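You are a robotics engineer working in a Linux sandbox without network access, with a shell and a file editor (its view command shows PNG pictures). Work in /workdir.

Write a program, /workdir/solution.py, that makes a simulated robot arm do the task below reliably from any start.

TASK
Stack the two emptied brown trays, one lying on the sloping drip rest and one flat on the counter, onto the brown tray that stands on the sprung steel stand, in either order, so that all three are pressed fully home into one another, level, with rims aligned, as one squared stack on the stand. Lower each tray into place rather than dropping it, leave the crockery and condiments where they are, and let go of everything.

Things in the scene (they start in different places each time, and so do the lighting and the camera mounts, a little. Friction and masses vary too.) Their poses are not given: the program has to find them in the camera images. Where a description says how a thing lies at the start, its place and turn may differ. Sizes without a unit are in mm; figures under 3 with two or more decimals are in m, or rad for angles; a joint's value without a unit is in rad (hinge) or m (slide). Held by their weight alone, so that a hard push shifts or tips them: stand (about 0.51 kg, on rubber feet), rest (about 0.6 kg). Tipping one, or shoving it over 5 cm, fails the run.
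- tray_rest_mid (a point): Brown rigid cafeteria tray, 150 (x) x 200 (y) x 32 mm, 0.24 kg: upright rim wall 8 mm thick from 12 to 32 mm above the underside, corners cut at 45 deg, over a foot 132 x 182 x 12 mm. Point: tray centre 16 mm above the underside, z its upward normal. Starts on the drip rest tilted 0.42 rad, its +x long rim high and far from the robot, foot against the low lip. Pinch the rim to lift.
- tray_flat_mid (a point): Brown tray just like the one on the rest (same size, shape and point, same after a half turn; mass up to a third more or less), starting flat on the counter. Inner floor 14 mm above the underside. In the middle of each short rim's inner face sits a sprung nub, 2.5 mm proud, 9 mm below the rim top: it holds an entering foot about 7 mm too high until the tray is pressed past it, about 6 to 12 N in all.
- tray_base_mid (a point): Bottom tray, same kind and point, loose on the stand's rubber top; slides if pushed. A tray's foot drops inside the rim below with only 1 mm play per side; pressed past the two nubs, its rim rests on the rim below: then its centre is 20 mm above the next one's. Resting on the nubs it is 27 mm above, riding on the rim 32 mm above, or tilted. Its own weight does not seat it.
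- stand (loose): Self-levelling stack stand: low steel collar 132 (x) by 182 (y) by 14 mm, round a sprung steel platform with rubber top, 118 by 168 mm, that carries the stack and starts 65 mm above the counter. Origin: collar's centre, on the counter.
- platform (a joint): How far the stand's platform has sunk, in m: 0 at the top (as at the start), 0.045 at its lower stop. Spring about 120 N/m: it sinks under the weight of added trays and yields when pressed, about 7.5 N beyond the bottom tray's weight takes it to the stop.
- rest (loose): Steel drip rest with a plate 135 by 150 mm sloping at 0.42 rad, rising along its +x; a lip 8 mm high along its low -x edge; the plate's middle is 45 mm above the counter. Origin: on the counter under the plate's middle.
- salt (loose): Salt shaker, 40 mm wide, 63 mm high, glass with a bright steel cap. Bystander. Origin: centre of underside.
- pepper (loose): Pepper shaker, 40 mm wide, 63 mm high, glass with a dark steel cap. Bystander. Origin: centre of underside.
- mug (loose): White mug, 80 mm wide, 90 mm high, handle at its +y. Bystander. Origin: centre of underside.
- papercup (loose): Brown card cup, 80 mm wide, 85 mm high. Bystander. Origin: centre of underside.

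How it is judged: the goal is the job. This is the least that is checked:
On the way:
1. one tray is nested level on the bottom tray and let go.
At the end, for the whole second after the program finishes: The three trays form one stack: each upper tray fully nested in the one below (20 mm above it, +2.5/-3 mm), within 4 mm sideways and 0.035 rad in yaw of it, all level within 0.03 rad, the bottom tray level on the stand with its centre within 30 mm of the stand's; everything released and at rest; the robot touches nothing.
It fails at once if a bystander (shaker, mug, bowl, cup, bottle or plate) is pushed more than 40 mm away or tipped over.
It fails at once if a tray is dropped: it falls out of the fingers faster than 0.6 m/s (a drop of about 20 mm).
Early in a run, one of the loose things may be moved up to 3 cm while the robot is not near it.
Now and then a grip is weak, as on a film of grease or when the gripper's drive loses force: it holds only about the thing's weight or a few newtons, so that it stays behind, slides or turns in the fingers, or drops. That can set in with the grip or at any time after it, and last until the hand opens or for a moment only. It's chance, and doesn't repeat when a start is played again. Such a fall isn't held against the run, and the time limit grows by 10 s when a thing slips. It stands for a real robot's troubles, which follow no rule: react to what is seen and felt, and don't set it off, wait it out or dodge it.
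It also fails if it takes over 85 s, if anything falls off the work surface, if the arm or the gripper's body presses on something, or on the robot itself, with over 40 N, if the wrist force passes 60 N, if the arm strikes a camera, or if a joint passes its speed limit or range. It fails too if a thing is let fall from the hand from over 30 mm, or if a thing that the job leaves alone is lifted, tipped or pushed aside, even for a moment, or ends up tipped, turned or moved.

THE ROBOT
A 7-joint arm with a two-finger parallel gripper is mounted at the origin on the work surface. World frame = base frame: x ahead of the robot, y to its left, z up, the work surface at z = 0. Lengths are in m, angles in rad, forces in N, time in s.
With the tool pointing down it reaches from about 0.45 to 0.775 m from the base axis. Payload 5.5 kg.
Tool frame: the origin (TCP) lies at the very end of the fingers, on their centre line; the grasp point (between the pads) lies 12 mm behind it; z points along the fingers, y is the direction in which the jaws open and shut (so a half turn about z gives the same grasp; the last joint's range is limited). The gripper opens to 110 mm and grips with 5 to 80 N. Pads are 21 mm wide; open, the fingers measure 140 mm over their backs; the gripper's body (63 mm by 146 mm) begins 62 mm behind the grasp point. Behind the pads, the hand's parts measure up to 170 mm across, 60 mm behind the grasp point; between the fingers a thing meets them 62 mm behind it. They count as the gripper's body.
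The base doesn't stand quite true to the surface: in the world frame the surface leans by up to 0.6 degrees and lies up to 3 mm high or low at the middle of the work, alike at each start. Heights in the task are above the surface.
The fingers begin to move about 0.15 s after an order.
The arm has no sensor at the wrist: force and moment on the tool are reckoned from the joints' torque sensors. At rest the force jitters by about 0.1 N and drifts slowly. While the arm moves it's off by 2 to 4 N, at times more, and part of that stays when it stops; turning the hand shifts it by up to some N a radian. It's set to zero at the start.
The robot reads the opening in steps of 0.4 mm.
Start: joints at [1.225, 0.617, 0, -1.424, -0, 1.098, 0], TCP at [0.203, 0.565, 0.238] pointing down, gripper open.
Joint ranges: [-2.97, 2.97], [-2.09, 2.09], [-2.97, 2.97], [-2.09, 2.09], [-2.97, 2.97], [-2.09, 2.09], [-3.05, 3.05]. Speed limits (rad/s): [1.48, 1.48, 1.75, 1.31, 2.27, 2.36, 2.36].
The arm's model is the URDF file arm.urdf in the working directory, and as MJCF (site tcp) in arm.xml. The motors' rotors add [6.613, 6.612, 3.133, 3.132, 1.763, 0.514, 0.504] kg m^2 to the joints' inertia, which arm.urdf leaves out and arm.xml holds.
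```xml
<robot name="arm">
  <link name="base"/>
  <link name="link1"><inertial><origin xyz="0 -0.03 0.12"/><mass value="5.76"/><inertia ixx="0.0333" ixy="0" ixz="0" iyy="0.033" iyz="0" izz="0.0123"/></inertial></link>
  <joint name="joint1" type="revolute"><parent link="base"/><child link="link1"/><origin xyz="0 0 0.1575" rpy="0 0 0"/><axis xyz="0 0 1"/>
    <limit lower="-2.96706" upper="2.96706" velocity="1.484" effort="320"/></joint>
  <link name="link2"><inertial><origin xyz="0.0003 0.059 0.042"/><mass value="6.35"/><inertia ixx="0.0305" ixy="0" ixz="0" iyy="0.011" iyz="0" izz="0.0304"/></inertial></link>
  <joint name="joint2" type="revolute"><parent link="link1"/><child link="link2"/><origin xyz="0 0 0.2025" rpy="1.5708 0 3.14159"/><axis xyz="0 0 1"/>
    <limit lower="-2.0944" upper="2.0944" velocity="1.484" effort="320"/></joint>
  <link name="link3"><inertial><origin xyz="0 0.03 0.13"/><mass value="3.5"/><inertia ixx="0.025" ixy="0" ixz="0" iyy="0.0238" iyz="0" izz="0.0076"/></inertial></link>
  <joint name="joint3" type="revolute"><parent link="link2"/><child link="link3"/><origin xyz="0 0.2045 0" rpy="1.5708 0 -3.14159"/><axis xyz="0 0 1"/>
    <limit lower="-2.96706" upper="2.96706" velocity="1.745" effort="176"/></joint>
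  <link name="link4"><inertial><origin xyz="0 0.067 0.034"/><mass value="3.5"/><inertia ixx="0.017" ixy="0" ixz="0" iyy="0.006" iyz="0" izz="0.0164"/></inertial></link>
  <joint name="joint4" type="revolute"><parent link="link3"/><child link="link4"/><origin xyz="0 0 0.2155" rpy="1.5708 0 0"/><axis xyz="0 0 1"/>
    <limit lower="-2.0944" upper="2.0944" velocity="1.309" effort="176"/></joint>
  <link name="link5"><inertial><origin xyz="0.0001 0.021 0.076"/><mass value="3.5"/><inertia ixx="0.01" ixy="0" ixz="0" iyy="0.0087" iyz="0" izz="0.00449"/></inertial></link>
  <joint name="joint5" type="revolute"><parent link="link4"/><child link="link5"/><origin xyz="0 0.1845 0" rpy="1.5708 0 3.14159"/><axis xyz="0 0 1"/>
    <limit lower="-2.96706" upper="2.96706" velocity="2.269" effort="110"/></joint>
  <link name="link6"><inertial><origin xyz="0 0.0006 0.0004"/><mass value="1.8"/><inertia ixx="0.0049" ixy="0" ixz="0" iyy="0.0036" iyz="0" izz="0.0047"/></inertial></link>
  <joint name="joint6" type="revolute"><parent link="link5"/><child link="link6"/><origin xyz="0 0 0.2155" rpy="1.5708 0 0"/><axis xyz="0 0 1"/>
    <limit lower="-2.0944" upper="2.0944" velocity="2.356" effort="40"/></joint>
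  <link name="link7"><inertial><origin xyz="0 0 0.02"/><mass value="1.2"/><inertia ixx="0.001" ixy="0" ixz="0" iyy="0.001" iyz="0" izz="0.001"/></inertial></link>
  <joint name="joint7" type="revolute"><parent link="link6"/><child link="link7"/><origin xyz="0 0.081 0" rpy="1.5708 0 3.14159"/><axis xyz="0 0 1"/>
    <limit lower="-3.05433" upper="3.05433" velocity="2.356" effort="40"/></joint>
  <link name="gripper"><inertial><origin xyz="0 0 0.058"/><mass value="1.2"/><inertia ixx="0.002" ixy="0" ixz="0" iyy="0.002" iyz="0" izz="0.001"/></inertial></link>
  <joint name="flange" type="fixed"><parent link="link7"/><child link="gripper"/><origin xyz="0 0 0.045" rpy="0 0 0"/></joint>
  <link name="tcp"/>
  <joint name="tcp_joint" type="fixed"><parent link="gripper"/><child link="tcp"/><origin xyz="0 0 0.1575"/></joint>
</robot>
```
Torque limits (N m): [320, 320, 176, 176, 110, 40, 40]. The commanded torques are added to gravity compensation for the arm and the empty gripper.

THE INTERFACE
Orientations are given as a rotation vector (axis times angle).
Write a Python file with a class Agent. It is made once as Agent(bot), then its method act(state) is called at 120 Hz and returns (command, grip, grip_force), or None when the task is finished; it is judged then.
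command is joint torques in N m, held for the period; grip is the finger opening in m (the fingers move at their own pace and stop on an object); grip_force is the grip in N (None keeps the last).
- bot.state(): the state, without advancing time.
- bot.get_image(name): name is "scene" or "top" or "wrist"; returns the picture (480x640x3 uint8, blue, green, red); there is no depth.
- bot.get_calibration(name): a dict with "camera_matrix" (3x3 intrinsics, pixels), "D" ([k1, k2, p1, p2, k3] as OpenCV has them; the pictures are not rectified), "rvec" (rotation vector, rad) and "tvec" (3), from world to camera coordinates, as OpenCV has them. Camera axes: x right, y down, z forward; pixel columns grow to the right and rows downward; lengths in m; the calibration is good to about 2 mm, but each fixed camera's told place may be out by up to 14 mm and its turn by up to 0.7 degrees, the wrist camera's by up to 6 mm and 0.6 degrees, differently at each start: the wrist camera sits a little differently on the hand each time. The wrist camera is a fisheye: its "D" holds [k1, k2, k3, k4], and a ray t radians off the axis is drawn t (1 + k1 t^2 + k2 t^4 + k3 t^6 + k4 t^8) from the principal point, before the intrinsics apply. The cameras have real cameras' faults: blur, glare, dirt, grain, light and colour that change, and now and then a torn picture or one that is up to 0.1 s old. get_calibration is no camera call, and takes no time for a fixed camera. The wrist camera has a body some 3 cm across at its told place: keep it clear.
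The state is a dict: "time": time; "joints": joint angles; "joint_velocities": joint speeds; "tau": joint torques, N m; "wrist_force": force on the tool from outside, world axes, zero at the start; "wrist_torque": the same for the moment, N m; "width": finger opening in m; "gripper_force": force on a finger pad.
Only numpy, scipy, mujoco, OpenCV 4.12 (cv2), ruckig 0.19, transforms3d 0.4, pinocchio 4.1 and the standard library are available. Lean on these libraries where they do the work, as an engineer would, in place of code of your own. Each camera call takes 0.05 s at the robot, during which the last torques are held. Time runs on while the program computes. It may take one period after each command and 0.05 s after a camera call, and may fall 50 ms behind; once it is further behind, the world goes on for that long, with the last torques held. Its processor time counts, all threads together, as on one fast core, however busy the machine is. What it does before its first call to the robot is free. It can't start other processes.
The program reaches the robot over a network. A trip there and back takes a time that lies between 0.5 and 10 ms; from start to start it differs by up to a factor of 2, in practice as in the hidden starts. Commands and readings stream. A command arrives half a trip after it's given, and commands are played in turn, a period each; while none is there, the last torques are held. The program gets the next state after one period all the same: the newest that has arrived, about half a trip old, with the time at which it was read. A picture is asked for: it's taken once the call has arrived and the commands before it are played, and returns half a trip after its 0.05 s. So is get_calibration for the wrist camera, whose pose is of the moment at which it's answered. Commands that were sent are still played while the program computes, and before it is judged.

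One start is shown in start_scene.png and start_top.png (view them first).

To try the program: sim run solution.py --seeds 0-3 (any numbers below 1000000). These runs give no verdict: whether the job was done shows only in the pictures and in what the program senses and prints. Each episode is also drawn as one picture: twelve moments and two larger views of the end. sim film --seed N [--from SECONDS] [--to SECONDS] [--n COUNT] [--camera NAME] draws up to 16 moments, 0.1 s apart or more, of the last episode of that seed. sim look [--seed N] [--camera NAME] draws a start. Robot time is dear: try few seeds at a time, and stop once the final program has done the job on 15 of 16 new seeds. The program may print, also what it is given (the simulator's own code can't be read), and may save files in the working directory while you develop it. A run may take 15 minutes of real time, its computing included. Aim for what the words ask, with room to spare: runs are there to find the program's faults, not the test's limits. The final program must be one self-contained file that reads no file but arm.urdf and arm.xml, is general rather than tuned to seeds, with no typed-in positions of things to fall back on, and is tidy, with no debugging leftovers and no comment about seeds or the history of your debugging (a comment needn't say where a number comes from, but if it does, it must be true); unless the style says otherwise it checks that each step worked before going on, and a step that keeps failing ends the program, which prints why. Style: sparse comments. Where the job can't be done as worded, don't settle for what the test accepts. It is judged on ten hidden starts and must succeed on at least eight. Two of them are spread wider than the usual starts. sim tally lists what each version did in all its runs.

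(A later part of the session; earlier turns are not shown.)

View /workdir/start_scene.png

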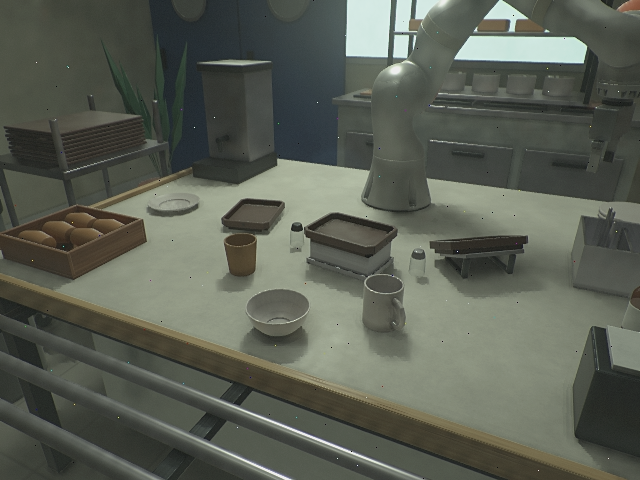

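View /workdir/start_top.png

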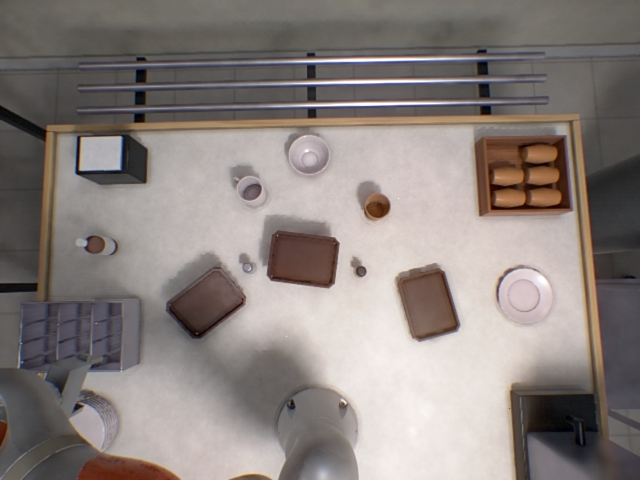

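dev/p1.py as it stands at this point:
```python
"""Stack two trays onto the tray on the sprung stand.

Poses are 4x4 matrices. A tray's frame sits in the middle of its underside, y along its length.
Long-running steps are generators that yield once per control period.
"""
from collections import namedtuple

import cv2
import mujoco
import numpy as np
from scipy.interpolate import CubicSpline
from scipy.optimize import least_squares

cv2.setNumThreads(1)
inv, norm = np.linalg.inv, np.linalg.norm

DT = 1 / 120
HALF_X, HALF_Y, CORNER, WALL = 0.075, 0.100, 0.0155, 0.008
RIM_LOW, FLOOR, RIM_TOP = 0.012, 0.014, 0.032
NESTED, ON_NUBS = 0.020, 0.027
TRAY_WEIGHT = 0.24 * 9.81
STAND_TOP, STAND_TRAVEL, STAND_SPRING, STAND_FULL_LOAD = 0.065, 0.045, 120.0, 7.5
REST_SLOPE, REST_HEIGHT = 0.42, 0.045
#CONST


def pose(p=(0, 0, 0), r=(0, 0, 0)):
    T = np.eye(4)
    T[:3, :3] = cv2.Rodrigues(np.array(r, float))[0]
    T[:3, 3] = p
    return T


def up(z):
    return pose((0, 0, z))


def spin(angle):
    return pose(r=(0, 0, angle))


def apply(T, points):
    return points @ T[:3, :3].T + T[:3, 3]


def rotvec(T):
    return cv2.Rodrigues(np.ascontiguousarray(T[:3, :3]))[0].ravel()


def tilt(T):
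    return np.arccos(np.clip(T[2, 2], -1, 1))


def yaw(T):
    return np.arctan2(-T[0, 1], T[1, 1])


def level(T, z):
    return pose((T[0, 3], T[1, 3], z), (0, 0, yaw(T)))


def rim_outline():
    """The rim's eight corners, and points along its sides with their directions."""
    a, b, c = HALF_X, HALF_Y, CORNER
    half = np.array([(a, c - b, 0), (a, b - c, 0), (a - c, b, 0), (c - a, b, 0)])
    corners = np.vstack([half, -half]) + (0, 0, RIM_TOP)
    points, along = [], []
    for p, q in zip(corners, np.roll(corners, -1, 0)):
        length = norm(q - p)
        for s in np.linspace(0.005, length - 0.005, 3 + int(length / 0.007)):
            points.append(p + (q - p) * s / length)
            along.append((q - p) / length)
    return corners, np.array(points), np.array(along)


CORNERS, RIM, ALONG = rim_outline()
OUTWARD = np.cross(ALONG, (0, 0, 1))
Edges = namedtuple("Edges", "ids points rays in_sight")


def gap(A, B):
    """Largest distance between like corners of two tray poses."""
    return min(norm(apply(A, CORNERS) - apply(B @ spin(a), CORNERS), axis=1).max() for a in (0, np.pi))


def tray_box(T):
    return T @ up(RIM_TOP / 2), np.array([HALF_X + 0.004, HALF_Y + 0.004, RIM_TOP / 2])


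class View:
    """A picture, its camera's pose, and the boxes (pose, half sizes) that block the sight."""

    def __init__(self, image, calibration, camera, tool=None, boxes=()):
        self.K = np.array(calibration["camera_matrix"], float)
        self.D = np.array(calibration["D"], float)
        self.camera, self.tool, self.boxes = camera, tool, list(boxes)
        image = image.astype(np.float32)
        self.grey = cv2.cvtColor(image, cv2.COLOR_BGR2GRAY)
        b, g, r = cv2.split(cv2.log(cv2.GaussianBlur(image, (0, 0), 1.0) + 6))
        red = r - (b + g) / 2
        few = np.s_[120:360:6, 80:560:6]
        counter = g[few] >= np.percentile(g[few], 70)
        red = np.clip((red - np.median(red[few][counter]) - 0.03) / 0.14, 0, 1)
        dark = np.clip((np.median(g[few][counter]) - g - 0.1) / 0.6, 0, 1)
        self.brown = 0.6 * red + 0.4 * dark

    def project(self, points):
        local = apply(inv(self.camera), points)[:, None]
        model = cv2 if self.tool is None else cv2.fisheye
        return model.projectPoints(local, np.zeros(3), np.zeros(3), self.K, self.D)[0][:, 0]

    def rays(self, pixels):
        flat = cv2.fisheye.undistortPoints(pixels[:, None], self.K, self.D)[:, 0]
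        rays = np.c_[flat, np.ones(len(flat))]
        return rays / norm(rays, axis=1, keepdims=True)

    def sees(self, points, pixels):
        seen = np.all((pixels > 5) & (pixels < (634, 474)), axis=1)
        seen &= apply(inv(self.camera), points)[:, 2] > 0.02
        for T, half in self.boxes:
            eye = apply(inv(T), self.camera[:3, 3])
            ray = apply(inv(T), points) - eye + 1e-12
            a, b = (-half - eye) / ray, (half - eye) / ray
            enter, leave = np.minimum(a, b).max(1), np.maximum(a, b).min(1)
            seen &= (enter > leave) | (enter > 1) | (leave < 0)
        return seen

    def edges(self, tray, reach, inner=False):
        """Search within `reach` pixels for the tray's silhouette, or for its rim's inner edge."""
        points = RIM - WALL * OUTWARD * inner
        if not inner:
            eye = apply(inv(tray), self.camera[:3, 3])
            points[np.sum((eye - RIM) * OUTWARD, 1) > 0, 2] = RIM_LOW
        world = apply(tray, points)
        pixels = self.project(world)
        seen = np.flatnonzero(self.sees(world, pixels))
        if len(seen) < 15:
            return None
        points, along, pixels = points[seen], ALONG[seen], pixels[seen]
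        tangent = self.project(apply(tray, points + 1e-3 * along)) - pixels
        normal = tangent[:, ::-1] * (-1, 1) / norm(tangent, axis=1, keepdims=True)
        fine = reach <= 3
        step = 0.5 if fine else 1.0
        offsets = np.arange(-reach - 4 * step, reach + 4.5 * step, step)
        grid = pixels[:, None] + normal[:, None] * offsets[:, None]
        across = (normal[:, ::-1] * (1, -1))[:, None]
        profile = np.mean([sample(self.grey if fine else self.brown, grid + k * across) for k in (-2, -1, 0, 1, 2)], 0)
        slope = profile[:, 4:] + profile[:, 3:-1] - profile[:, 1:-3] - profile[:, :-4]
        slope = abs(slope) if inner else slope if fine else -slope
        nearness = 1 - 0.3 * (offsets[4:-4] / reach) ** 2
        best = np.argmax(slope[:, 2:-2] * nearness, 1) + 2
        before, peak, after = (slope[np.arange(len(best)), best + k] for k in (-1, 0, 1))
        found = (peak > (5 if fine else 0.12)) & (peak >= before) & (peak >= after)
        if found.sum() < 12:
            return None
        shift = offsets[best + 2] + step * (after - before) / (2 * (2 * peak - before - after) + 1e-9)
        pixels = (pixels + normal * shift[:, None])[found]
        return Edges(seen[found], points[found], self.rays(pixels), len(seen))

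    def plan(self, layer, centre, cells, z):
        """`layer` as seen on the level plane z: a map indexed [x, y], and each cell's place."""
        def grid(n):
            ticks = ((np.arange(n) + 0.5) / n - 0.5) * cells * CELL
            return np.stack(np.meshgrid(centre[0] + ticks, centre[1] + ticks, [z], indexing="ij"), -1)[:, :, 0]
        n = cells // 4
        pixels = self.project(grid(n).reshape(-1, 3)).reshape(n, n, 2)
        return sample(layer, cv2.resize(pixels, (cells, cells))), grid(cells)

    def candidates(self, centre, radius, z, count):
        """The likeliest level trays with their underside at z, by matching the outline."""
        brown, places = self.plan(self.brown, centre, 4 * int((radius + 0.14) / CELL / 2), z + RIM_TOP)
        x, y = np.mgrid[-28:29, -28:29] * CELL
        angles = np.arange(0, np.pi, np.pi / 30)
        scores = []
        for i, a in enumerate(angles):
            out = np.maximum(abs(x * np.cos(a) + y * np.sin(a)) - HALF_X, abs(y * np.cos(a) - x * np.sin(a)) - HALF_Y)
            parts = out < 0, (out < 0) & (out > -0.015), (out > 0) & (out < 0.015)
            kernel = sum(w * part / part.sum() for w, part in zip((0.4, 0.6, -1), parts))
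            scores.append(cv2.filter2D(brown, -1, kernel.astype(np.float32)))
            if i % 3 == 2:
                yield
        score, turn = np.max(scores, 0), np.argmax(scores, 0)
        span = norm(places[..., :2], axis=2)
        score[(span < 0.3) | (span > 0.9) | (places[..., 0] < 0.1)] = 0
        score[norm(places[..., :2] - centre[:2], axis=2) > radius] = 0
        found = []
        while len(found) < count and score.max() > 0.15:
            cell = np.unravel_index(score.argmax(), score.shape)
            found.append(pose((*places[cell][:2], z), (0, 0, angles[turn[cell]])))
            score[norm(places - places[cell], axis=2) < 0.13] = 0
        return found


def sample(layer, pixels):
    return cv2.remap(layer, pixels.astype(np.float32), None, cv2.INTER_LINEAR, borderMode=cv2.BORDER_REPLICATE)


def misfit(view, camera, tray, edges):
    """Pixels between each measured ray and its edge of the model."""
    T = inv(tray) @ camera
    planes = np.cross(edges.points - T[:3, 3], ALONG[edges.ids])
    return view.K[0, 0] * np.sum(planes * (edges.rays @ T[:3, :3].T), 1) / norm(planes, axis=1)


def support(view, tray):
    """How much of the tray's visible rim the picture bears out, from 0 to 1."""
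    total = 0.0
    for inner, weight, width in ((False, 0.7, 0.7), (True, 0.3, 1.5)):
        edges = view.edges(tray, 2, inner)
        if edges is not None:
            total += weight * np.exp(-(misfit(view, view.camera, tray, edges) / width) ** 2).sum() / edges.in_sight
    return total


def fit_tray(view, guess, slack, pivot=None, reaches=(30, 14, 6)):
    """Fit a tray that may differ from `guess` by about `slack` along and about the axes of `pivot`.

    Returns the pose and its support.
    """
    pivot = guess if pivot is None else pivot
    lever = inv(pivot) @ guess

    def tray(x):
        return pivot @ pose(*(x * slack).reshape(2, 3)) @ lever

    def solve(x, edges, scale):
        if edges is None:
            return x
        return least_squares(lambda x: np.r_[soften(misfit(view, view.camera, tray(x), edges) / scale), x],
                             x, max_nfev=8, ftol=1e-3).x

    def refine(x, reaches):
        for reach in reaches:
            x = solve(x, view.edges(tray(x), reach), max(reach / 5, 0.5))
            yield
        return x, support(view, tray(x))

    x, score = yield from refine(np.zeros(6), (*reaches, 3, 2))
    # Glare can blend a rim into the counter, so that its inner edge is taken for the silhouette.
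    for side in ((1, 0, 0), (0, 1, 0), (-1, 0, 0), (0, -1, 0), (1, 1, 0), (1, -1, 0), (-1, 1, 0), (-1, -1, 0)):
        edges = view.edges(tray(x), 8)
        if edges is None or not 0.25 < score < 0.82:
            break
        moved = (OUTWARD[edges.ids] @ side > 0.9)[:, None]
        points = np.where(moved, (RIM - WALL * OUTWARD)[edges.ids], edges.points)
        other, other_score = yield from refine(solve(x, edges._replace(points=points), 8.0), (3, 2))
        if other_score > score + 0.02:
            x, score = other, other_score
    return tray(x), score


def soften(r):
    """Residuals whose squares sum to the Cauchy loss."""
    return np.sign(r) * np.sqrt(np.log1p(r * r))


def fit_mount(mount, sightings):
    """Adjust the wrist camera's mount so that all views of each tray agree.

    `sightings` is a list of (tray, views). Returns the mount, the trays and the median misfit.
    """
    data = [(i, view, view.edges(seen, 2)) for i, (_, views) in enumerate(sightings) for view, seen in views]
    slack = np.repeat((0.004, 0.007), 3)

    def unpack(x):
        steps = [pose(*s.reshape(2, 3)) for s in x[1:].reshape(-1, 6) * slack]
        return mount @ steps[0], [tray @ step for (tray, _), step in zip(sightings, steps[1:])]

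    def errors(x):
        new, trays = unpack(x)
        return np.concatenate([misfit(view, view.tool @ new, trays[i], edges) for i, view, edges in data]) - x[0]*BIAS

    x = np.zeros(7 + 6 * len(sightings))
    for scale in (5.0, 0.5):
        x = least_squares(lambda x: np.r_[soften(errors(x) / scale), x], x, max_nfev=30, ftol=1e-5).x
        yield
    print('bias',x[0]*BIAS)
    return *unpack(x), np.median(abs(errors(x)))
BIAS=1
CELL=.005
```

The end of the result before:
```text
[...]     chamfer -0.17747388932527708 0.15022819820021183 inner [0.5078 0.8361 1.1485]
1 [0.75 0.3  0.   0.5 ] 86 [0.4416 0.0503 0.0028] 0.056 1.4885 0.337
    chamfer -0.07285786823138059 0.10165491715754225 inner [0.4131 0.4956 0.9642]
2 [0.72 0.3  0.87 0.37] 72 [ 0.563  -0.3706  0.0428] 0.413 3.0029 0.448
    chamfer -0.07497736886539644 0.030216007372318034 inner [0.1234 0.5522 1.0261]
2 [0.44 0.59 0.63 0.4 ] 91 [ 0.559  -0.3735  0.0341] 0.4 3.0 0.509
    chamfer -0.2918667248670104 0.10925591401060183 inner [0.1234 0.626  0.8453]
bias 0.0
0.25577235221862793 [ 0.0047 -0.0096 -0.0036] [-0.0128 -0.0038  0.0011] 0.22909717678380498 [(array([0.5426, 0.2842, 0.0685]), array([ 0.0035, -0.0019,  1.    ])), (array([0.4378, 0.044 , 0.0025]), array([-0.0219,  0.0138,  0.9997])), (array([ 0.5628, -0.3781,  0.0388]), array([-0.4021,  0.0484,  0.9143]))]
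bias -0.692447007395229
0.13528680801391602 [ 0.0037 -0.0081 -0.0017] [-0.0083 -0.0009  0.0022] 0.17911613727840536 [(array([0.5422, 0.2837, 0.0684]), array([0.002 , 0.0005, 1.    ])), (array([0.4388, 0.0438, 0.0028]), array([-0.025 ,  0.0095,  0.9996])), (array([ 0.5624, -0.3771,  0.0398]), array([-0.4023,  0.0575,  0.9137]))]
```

```bash
cd /workdir; python3 - <<'E'
s=open('dev/p1.py').read()
s=s.replace("HALF_X, HALF_Y, CORNER, WALL = 0.075, 0.100, 0.0155, 0.008","HALF_X, HALF_Y, CORNER, WALL, BEVEL = 0.075, 0.100, 0.0156, 0.008, 0.0005")
s=s.replace("points = RIM - WALL * OUTWARD * inner","points = (INNER_RIM if inner else RIM).copy()").replace("(RIM - WALL * OUTWARD)[","INNER_RIM[")
s=s.replace("Edges = named","INNER_RIM = RIM - (WALL - BEVEL) * OUTWARD\nEdges = named")
s=s.replace("BIAS=1\nCELL=.005\n","").replace("*BIAS","").replace("    print('bias',x[0])\n","")
s=s.replace("import numpy as np\n","import numpy as np\nimport ruckig\n")
s=s.replace("#CONST\n",'''
JOINT_RANGE = np.array([2.96, 2.09, 2.96, 2.09, 2.96, 2.09, 3.05]) - 0.025
JOINT_SPEED = 0.75 * np.array([1.48, 1.48, 1.75, 1.31, 2.27, 2.36, 2.36])
JOINT_ACCEL = np.array([4.0, 4.0, 4.0, 5.0, 7.0, 7.0, 9.0])
WIDE, AJAR, SPREAD = 0.110, 0.034, 0.060
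GRIP_FORCE, PRESS_FORCE, BUMP_FORCE = 70.0, 23.0, 16.0
GRIP_HEIGHT = 0.0175
CARRY_HEIGHT = 0.130
CELL = 0.005

LOOSE = np.array([0.02, 0.02, 0.02, 0.1, 0.1, 0.1])
SLID = np.array([0.01, 0.01, 0.0001, 0.0005, 0.0005, 0.05])
PINCHED = np.array([0.003, 0.0002, 0.0005, 0.02, 0.02, 0.003])


class Failure(Exception):
    pass
''')
open('dev/p1.py','w').write(s)
E
cat > dev/p2.py <<'E'


def azimuth(T):
    return np.arctan2(T[1, 3], T[0, 3])


def pointing_down(heading):
    """The tool upright, with its camera's side towards `heading`."""
    return spin(heading) @ pose(r=(0, np.pi, 0))


def pinch(side):
    """The tool's pose on a tray for one of its four rims; even sides are the long rims."""
    return spin(side * np.pi / 2) @ pose(((HALF_X, HALF_Y)[side % 2] - WALL / 2, 0, GRIP_HEIGHT)) @ pointing_down(np.pi / 2)


class Arm:
    """Kinematics, and a computed-torque servo that follows the set point q, v, a."""

    def __init__(self):
        self.model = mujoco.MjModel.from_xml_path("arm.xml")
        self.data = mujoco.MjData(self.model)
        self.q, self.v, self.a = None, np.zeros(7), np.zeros(7)
        self.integral, self.integrating = np.zeros(7), True

    def fk(self, q):
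        self.data.qpos[:] = q
        mujoco.mj_kinematics(self.model, self.data)
        T = np.eye(4)
        T[:3, :3], T[:3, 3] = self.data.site_xmat[0].reshape(3, 3), self.data.site_xpos[0]
        return T

    def ik(self, target, near=None):
        """Joint angles with the elbow kept upright, or None if out of reach."""
        if near is None:
            wrist = azimuth(target) - np.arctan2(-target[1, 0], -target[0, 0])
            near = [azimuth(target), 0.7, 0, -1.5, 0, 0.95, (wrist + np.pi) % (2 * np.pi) - np.pi]
        q, J = np.array(near), np.zeros((6, 7))
        for _ in range(25):
            T = self.fk(q)
            error = np.r_[target[:3, 3] - T[:3, 3], rotvec(target[:3, :3] @ T[:3, :3].T)]
            if norm(error) < 2e-5:
                return q if np.all(abs(q) < JOINT_RANGE) and q[3] < -0.35 and q[5] > 0.15 else None
            mujoco.mj_comPos(self.model, self.data)
            mujoco.mj_jacSite(self.model, self.data, J[:3], J[3:], 0)
            J[:, 2] = 0
            step = J.T @ np.linalg.solve(J @ J.T + 1e-7 * np.eye(6), error)
            q += step * min(1, 0.4 / abs(step).max())
        return None

    def torque(self, q, v):
        model, data = self.model, self.data
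        data.qpos[:], data.qvel[:] = q, 0
        mujoco.mj_forward(model, data)
        gravity = data.qfrc_bias.copy()
        data.qvel[:] = self.v
        mujoco.mj_forward(model, data)
        if self.integrating:
            self.integral = np.clip(self.integral + 5 * DT * (self.q - q), -0.003, 0.003)
        torque = np.zeros(7)
        mujoco.mj_mulM(model, data, torque, self.a + 600 * (self.q - q + self.integral) + 36 * (self.v - v))
        return torque + data.qfrc_bias - gravity


class Agent:
    def __init__(self, bot):
        self.bot, self.arm = bot, Arm()
        self.opening = WIDE
        self.state = self.force = self.mount = self.lens = self.overview = self.stack = None
        self.waiting = []
        self.job = self.run()

    def act(self, state):
        self.state = state
        q, force = np.array(state["joints"]), np.array(state["wrist_force"])
        if self.arm.q is None:
            self.arm.q, self.force = q, force
        self.force = self.force + 0.4 * (force - self.force)
        try:
            next(self.job)
        except StopIteration:
            return None
        except Failure as why:
            print(f"Stopped at {state['time']:.1f} s: {why}")
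            return None
        return self.arm.torque(q, np.array(state["joint_velocities"])), self.opening, GRIP_FORCE

    def say(self, text):
        print(f"{self.state['time']:5.1f} s: {text}")

    # Motion

    def tool(self):
        return self.arm.fk(self.arm.q)

    def wait(self, seconds):
        for _ in range(round(seconds / DT)):
            yield

    def reachable(self, options):
        for target in options:
            if self.arm.ik(target) is not None:
                return target
        raise Failure("a pose that the job needs is out of reach")

    def solve(self, target, near=None):
        q = self.arm.ik(target, near)
        if q is None:
            raise Failure(f"cannot reach {target[:3, 3].round(3)}")
        return q

    def move(self, target, speed=0.6, accel=2.0, until=None):
        """Move the tool, sweeping round the base. Returns False if `until` cut the move short."""
        start, end = self.arm.q, self.solve(target)
        a, b = (np.array([norm(T[:2, 3]), azimuth(T), T[2, 3]]) for T in (self.tool(), target))
        knots = []
        for s in np.linspace(0, 1, 7):
            q = start + s * (end - start)
            radius, angle, z = a + s * (b - a)
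            T = self.arm.fk(q)
            T[:3, 3] = radius * np.cos(angle), radius * np.sin(angle), z
            knots.append(self.arm.ik(T, q))
        if any(q is None for q in knots):
            knots = np.linspace(start, end, 7)
        return (yield from self.follow(knots, speed, accel, until))

    def follow(self, knots, speed, accel, until):
        path = CubicSpline(np.linspace(0, 1, len(knots)), knots)
        rate = abs(path(np.linspace(0, 1, 40), 1)).max(0) + 1e-4
        length = norm(np.diff([self.arm.fk(q)[:3, 3] for q in knots], axis=0), axis=1).sum() + 1e-4
        timing, given, out = ruckig.Ruckig(1, DT), ruckig.InputParameter(1), ruckig.OutputParameter(1)
        given.current_position, given.target_position = [0.0], [1.0]
        given.max_velocity = [min(speed / length, *(JOINT_SPEED / rate))]
        given.max_acceleration = [min(accel / length, *(JOINT_ACCEL / rate))]
        given.max_jerk = [given.max_acceleration[0] / 0.1]
        idle, whole, result = self.force, True, ruckig.Result.Working
        bumped = False
        while result == ruckig.Result.Working:
            bumped |= until is None and norm(self.force - idle) > BUMP_FORCE and norm(self.force) > BUMP_FORCE
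            if whole and (bumped or until and until()):
                whole = False
                given.control_interface = ruckig.ControlInterface.Velocity
                given.max_acceleration = [min(4.0 / length, *(1.5 * JOINT_ACCEL / rate))]
                given.max_jerk = [given.max_acceleration[0] / 0.03]
            result = timing.update(given, out)
            out.pass_to_input(given)
            s, v, a = out.new_position[0], out.new_velocity[0], out.new_acceleration[0]
            self.arm.q, self.arm.v, self.arm.a = path(s), path(s, 1) * v, path(s, 1) * a + path(s, 2) * v * v
            yield
        if bumped:
            raise Failure("the hand ran into something")
        return whole

    def feels(self, limit):
        idle = self.force
        return lambda: norm(self.force - idle) > limit

    def set_fingers(self, opening):
        self.opening = opening
        yield from self.wait(0.25)
        for _ in range(20):
            before = self.state["width"]
            yield from self.wait(0.08)
            if abs(self.state["width"] - before) < 0.0006:
                return

    def grip_lost(self):
        return abs(self.state["width"] - WALL) > 0.0025

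    # Sight

    def wrist_view(self):
        yield from self.wait(0.1)
        readings = []
        for _ in range(8):
            readings.append(self.state["joints"])
            yield
        image = self.bot.get_image("wrist")
        tool = self.arm.fk(np.mean(readings, 0))
        finger = self.state["width"] / 2 + 0.008
        boxes = [(tool @ pose((0, y, -0.037)), np.array([0.015, 0.013, 0.041])) for y in (-finger, finger)]
        boxes.append((tool @ up(-0.09), np.array([0.036, 0.09, 0.02])))
        view = View(image, self.lens, tool @ self.mount, tool, boxes)
        yield
        return view

    def top_view(self):
        told = self.bot.get_calibration("top")
        return View(self.bot.get_image("top"), told, inv(pose(told["tvec"], told["rvec"])))

    def viewpoint(self, tray, heading, lean=(0, 0), distance=0.26):
        """A tool pose that shows the whole tray from above, clear of the fingers."""
        options = []
        for further in (0, 0.04, 0.08):
            aim = pose(-apply(self.mount, np.array([0.03, -0.12, 1.0]) * (distance + further)))
            for facing, share in ((heading, 1), (heading, 0.5), (heading, 0), (azimuth(tray), 0)):
                turn = pointing_down(facing) @ pose(r=share * np.r_[lean, 0])
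                options.append(pose(tray[:3, 3]) @ up(RIM_TOP) @ turn @ aim)
        return self.reachable(options)

    def heading(self, tool=None):
        tool = self.tool() if tool is None else tool
        return np.arctan2(-tool[1, 0], -tool[0, 0])

    def best_fit(self, view, guesses):
        best = None, 0.0
        for guess in guesses:
            fit = yield from fit_tray(view, guess, LOOSE)
            best = max(best, fit, key=lambda f: f[1])
            if best[1] > 0.75:
                break
        return best

    def look_at(self, guesses, heading, lean=(0, 0), distance=0.26):
        """Measure a tray from above. Returns its pose and the view, or two Nones."""
        for attempt in range(3):
            yield from self.move(self.viewpoint(guesses[0], heading + 0.3 * attempt, lean, distance + 0.02 * attempt))
            view = yield from self.wrist_view()
            tray, score = yield from self.best_fit(view, guesses)
            if score < 0.6:
                nearby = yield from view.candidates(guesses[0][:3, 3], 0.06, guesses[0][2, 3], 1)
                tray, score = yield from self.best_fit(view, [T for found in nearby for T in leanings(found)])
            if score >= 0.6:
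                return tray, view
        return None, None

    def survey(self):
        """Find the three trays and calibrate the wrist camera on them. Returns (base, flat, sloping)."""
        self.lens = self.bot.get_calibration("wrist")
        self.mount = inv(self.tool()) @ inv(pose(self.lens["tvec"], self.lens["rvec"]))
        for _ in range(4):
            self.overview = self.top_view()
            rough = yield from self.overview.candidates(np.array([0.3, 0.0]), 0.72, 0.04, 3)
            if len(rough) == 3:
                break
        else:
            raise Failure("the top camera does not show three trays")
        sightings, side = [], 1
        for spot in sorted(rough, key=azimuth, reverse=True):
            if spot[:2, 0] @ spot[:2, 3] < 0:
                spot = spot @ spin(np.pi)
            guesses = [level(spot, STAND_TOP), level(spot, 0), level(spot, REST_HEIGHT) @ pose(r=(0, -REST_SLOPE, 0))]
            views = []
            for turn, lean, distance in ((side, (0, -0.05), 0.28), (-side, (0.1 * side, -0.4), 0.27)):
                tray, view = yield from self.look_at(guesses, azimuth(spot) + 0.7 * turn, lean, distance)
                if tray is None:
                    raise Failure("a tray cannot be made out in the wrist camera")
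                guesses = [tray]
                views.append((view, tray))
            sightings.append((tray, views))
            side = -side
        self.mount, trays, error = yield from fit_mount(self.mount, sightings)
        *lying, sloping = sorted(trays, key=tilt)
        flat, base = sorted(lying, key=lambda T: T[2, 3])
        if abs(tilt(sloping) - REST_SLOPE) > 0.1 or abs(base[2, 3] - flat[2, 3] - STAND_TOP) > 0.02:
            raise Failure("the trays do not lie as described")
        return base, flat, sloping

    def held_pose(self, view, expected):
        """The tray's pose in the tool frame, or None if it is not seen between the fingers."""
        tray, score = yield from fit_tray(view, view.tool @ expected, PINCHED, view.tool, (14, 6))
        return inv(view.tool) @ tray if score > 0.5 else None

    # The job

    def clutter(self, tray, grasp):
        """How much stands under the part of the hand that overhangs the tray."""
        x, y = np.mgrid[-0.04:0.041:0.01, -0.09:-0.024:0.005].reshape(2, -1)
        body = apply(grasp, np.c_[x, y, np.full_like(x, -0.072)])
        hits = 0
        for other in [self.stack, *self.waiting]:
            local = apply(inv(other), body)
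            hits += np.any(np.all(np.c_[abs(local[:, :2]), local[:, 2]] < (HALF_X, HALF_Y, RIM_TOP + 0.005), 1))
        contrast = cv2.morphologyEx(cv2.blur(self.overview.grey, (3, 3)), cv2.MORPH_GRADIENT, np.ones((3, 3)))
        return 4 * hits + np.mean(sample(contrast, self.overview.project(body)[None]) > 18) * (body[:, 2].min() < 0.12)

    def beside_stack(self, seat, held):
        """Tool poses from which the wrist camera sees the stack past the held tray."""
        above = up(max(CARRY_HEIGHT - seat[2, 3], RIM_TOP + 0.02)) @ seat @ inv(held)
        return [above @ pose((0.012, y, 0)) for y in (0.07, 0.05, 0.03)]

    def plan_grasp(self, tray):
        """Choose the rim to pinch and the way round to stack. Returns (grasp, half turns)."""
        plans = []
        for side in range(4):
            grasp = tray @ pinch(side)
            picks = [self.arm.ik(T) for T in (grasp, grasp @ up(-0.04), level(tray, CARRY_HEIGHT) @ pinch(side))]
            yield
            for turn in (0, np.pi):
                seat = self.stack @ spin(turn)
                qs = picks + [self.arm.ik(T) for T in (seat @ pinch(side), self.beside_stack(seat, inv(pinch(side)))[-1])]
                if all(q is not None for q in qs):
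                    cramped = max(0.15 - (JOINT_RANGE - abs(np.array(qs))).min(), 0)
                    cost = 6 * self.clutter(tray, grasp) + 5 * (side % 2) + 10 * cramped + 0.3 * abs(qs[3][6] - qs[0][6])
                    plans.append((cost + 0.15 * abs(qs[0][6] - self.arm.q[6]), side, turn))
                yield
        if not plans:
            raise Failure("no rim of the tray is within reach")
        return min(plans)[1:]

    def pick(self, tray, side):
        grasp = tray @ pinch(side)
        self.opening = AJAR
        yield from self.move(grasp @ up(-0.035))
        if not (yield from self.move(grasp, 0.08, 0.5, self.feels(8))):
            yield from self.move(grasp @ up(-0.04))
            return False
        yield from self.set_fingers(0)
        if self.grip_lost():
            return False
        if tilt(tray) > 0.05 and not (yield from self.move(up(0.01) @ grasp @ up(-0.02), 0.15, 0.8, self.grip_lost)):
            return False
        return (yield from self.move(level(tray, CARRY_HEIGHT) @ pinch(side), 0.25, 0.8, self.grip_lost))

    def place(self, held, turn, count):
        seat = self.stack @ spin(turn)
        if not (yield from self.move(self.reachable(self.beside_stack(seat, held)), 0.5, 1.2, self.grip_lost)):
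            return False
        view = yield from self.wrist_view()
        held = yield from self.held_pose(view, held)
        if held is None:
            return False
        view.boxes.append(tray_box(view.tool @ held))
        seat, score = yield from fit_tray(view, seat, SLID)
        if score < 0.5:
            raise Failure("stack lost")
        self.stack = seat
        yield from self.move(seat @ up(RIM_TOP + 0.008) @ inv(held), 0.2, 0.8)
        yield from self.move(seat @ up(ON_NUBS - 0.003) @ inv(held), 0.03, 0.3, self.feels(7))
        sink = STAND_TRAVEL + (count * TRAY_WEIGHT - STAND_FULL_LOAD) / STAND_SPRING
        depth = max(seat[2, 3] - 0.003 - (self.stand_z - sink), 0.002)
        start, knots = self.tool(), [self.arm.q]
        for s in np.linspace(0, 1, 25)[1:]:
            radius, angle = 0.0013 * np.sin(np.pi * s), 4 * np.pi * s
            knots.append(self.solve(pose((radius * np.cos(angle), radius * np.sin(angle), -s * depth)) @ start, knots[-1]))
        yield from self.follow(knots, 0.025, 0.15, self.feels(8))
        yield from self.set_fingers(AJAR)
        yield from self.move(up(0.04) @ self.tool(), 0.2, 1.0)
        return True

    def press(self, tray, count):
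        """Press the top tray's floor until the platform is on its stop. Returns how much too high it is."""
        home = self.stand_z - STAND_TRAVEL + count * NESTED + FLOOR
        self.opening = SPREAD
        base = self.stack.copy()
        base[:2, 3] = tray[:2, 3]
        base[2, 3] = 0
        tools = sorted((base @ pointing_down(a) for a in (-np.pi / 2, np.pi / 2)), key=lambda T: -T[:3, 0] @ self.tool()[:3, 0])
        low = self.reachable(up(home - 0.006) @ T for T in tools)
        above = up(tray[2, 3] + RIM_TOP + 0.008 - low[2, 3]) @ low
        yield from self.move(above)
        pressed, resisted = self.feels(PRESS_FORCE), self.feels(12)
        self.arm.integrating = False
        yield from self.move(up(0.017) @ low, 0.07, 0.5, resisted)
        yield from self.move(low, 0.013, 0.3, pressed)
        yield from self.wait(0.15)
        excess = self.arm.fk(self.state["joints"])[2, 3] - home
        yield from self.move(above, 0.08, 0.5)
        self.arm.integrating = True
        return excess

    def stack_tray(self, tray, count):
        side, turn = yield from self.plan_grasp(tray)
        self.opening = WIDE
        tray, _ = yield from self.look_at([tray], self.heading(tray @ pinch(side)))
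        side, turn = yield from self.plan_grasp(tray)
        if not (yield from self.pick(tray, side)) or not (yield from self.place(inv(pinch(side)), turn, count)):
            for _ in range(4):
                yield from self.wrist_view()
            raise Failure("slip")
        self.opening = SPREAD
        tray, _ = yield from self.look_at([level(self.stack, self.stand_z + 0.024)], self.heading())
        excess = yield from self.press(tray, count)
        self.say(f"excess {excess}")
        self.stack, _ = yield from self.look_at([level(tray, self.stand_z + 0.017)], self.heading())

    def run(self):
        self.stack, *self.waiting = yield from self.survey()
        self.stand_z = self.stack[2, 3]
        for count in (1, 2):
            yield from self.stack_tray(self.waiting.pop(0), count)


def leanings(tray):
    return [tray @ pose(r=(x, y, 0)) for x, y in ((0, 0), (0, 0.4), (0, -0.4), (0.35, 0), (-0.35, 0))]
E
cat > dev/dbg.py <<'E'


import pickle as _pk, zlib as _z
np.set_printoptions(precision=2,suppress=True,linewidth=170)
_REC=dict(views=[],fits=[],log=[]); _A=[None]
_vi=View.__init__
def _init(s,image,cal,camera,tool=None,boxes=()):
    _vi(s,image,cal,camera,tool,boxes); s.n=len(_REC['views']); _REC['views'].append((image,cal,camera,tool,s.boxes,_A[0].state['time']))
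View.__init__=_init
_ft=fit_tray
def fit_tray(view,guess,slack,pivot=None,*a,**k):
    T,s=yield from _ft(view,guess,slack,pivot,*a,**k)
    P=guess if pivot is None else pivot; D=inv(P)@T@inv(guess)@P
    _REC['fits'].append((view.n,guess,slack,pivot,T,s,len(view.boxes)))
    print('   %.1f v%d %s s=%.2f'%(_A[0].state['time'],view.n,'loose' if slack is LOOSE else 'held' if pivot is not None else 'slid',s),(T[:3,3]*1e3).round(1),'n',(T[:2,2]*1e3).round(0),'d',D[:3,3]*1e3,(rotvec(D)*1e3).round(1))
    return T,s
_fm=fit_mount
def fit_mount(m,S):
    r=yield from _fm(m,S); D=inv(m)@r[0]; _REC['mount']=m,r[0]
    print('  mount',D[:3,3]*1e3,rotvec(D)*1e3,r[2],[(t[:3,3]*1e3,t[:2,2]*1e3) for t in r[1]]); return r
_Ag=Agent
class Agent(_Ag):
    def press(s,*a):
        r=yield from _Ag.press(s,*a); print('  press',r); return r
    def act(s,st):
        _A[0]=s
        try: r=_Ag.act(s,st)
        except Exception:
            import traceback; print(traceback.format_exc()); r=None
        _REC['log'].append(np.r_[st['time'],s.arm.fk(st['joints'])[:3,3]*1e3,s.tool()[:3,3]*1e3,st['wrist_force'],st['wrist_torque'],st['width']*1e3,st['gripper_force'],s.opening*1e3,st['joints']])
        if r is None:
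            n='d/r%04x.pkl'%(_z.crc32(_REC['views'][0][2].round(3).tobytes())%65536); print('saved',n); _pk.dump(_REC,open(n,'wb'))
        return r
E
cat > dev/mk.sh <<'E'
cd /workdir; cat dev/p1.py dev/p2.py > solution.py; cat solution.py dev/dbg.py > dev/test.py
E
sh dev/mk.sh; sim run dev/test.py --seeds 1-2
```

```text
seed 1: ran (29.65 s, 0.33 s of it while the program computed)
  peaks (forces smoothed over 0.04 s; joint_speed as a share of its limit): {'wrist_N': 42.71, 'joint_speed': 0.75}
  printed:
       1.7 v1 loose s=0.86 [536.3 279.2  67.1] n [2. 5.] d [  1.36 -23.52   2.11] [-4.8  2.2 48.6]
       3.5 v2 loose s=0.90 [538.5 287.   65.4] n [ 9. -2.] d [ 3.36  7.38 -1.68] [ 8.   5.9 -0.6]
       4.9 v3 loose s=0.28 [420.6  72.  103.2] n [-91. -96.] d [ 9.53 -8.13 38.15] [-88.9 -98.9 -57.9]
       5.0 v3 loose s=0.95 [438.7  49.2   0.7] n [  1. -11.] d [-13.32 -26.21   0.72] [  1.1 -11.3 -78.9]
       6.4 v4 loose s=0.92 [434.2  42.2   1.1] n [ 3. -6.] d [-7.33  3.9   0.43] [1.9 5.  0.5]
       8.0 v5 loose s=0.63 [ 552.  -371.7   40.9] n [-401.   51.] d [ 13.24 -16.77 -24.13] [  20.4 -415.5   67.9]
       8.1 v5 loose s=0.60 [ 553.2 -368.2   24.5] n [-366.   54.] d [ 13.71 -13.13  24.49] [  10.4 -379.3   71.4]
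       8.2 v5 loose s=0.87 [ 557.2 -372.4   43.1] n [-411.   54.] d [ 16.13 -16.43  -9.3 ] [32.5 -7.1 63.6]
       10.1 v6 loose s=0.65 [ 563.4 -371.    42.4] n [-475.   60.] d [ 5.12  2.28 -3.07] [  2.8 -72.4  -3. ]
      mount [ 2.89 -3.52 -0.85] [ 2.93  4.41 -0.03] 0.1269086411255664 [(array([541.85, 282.18,  67.55]), array([3.54, 2.22])), (array([440.44,  42.87,   1.18]), array([-1.17, -5.36])), (array([ 560.66, -376.16,   44.62]), array([-469.77,   62.06]))]
       11.7 v7 loose s=0.87 [440.3  42.8   0.5] n [ 2. -6.] d [-0.04  0.18 -0.69] [ 3.3 -0.3 -0.3]
       16.1 v8 held s=0.57 [474.3 258.7 129.9] n [-4. 21.] d [0.37 0.38 0.14] [ 4.3 19.5 -2.4]
       16.2 v8 slid s=0.85 [541.6 282.   67.6] n [4. 2.] d [0.28 0.13 0.01] [ 0.   0.  -1.9]
       20.3 v9 loose s=0.89 [541.7 282.8  78.9] n [ 1. -2.] d [ -0.24  -0.79 -12.63] [-2.  -0.6  0.9]
      press 0.03739682936397415
     22.3 s: excess 0.03739682936397415
       23.2 v10 loose s=0.90 [542.1 283.   78.9] n [-3. -3.] d [-0.45 -0.14 -5.65] [-2.5  3.6 -0.2]
       25.4 v11 loose s=0.73 [ 560.  -377.1   33.5] n [-393.   48.] d [-5.74 -1.11 -9.53] [ 2.8 86.9  1. ]
    Stopped at 28.4 s: slip
    saved d/rfe91.pkl
seed 2: ran (23.69 s, 0.25 s of it while the program computed)
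  peaks (forces smoothed over 0.04 s; joint_speed as a share of its limit): {'wrist_N': 55.06, 'joint_speed': 0.75}
  printed:
       1.7 v1 loose s=0.90 [537.9 317.8  45.2] n [-364.  205.] d [ -0.3  -10.72 -19.82] [ -19.6 -431.1  -95.5]
       3.5 v2 loose s=0.93 [532.6 323.1  43.7] n [-357.  203.] d [-7.15  1.93  1.65] [-2.1  8.2 -1.2]
       5.1 v3 loose s=0.87 [435.2 -82.2  63.9] n [-1. -3.] d [-17.77   3.51  -1.14] [  3.6  -0.3 -25.7]
       6.5 v4 loose s=0.87 [436.2 -90.8  64. ] n [-7.  6.] d [ 2.12 -8.49  0.21] [-8.3 -7.7  1.2]
       7.8 v5 loose s=0.93 [ 371.4 -438.9   -3.8] n [4. 2.] d [ 10.67  -7.23 -68.79] [-4.  -1.3 13.5]
       9.7 v6 loose s=0.90 [ 375.7 -432.1   -5.3] n [ 4. -9.] d [-6.24  5.1  -1.53] [ 0.6 10.4 -1.3]
      mount [ 0.18 -4.54 -4.46] [ 2.34 -6.94 -5.  ] 0.09346521365550312 [(array([537.79, 324.7 ,  48.52]), array([-359.19,  197.46])), (array([440.89, -85.8 ,  66.86]), array([-6.62, -4.05])), (array([ 378.32, -437.04,   -0.58]), array([ 0.66, -6.37]))]
       12.0 v7 loose s=0.91 [ 378.1 -437.2   -0.7] n [  1. -10.] d [ 0.13 -0.19 -0.08] [ 0.1  3.3 -0.6]
       16.6 v8 held s=0.76 [370.  -88.9 129.2] n [-13.  -9.] d [ 0.33  0.02 -0.11] [ 5.9 -5.4  2.1]
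       16.8 v8 slid s=0.67 [439.8 -93.2  66.8] n [-7. -4.] d [-0.14 -7.43 -0.  ] [-0.   0.  -1.1]
       21.0 v9 loose s=0.71 [439.1 -95.6  84.5] n [17. 52.] d [-0.39 -2.5  -6.38] [-53.3  10.1   0.5]
    Stopped at 22.4 s: the hand ran into something
    saved d/rda8d.pkl
seed 1 drawn, picture: /workdir/pics/film_4_1.png
seed 2 drawn, picture: /workdir/pics/film_4_2.png
2 run
```

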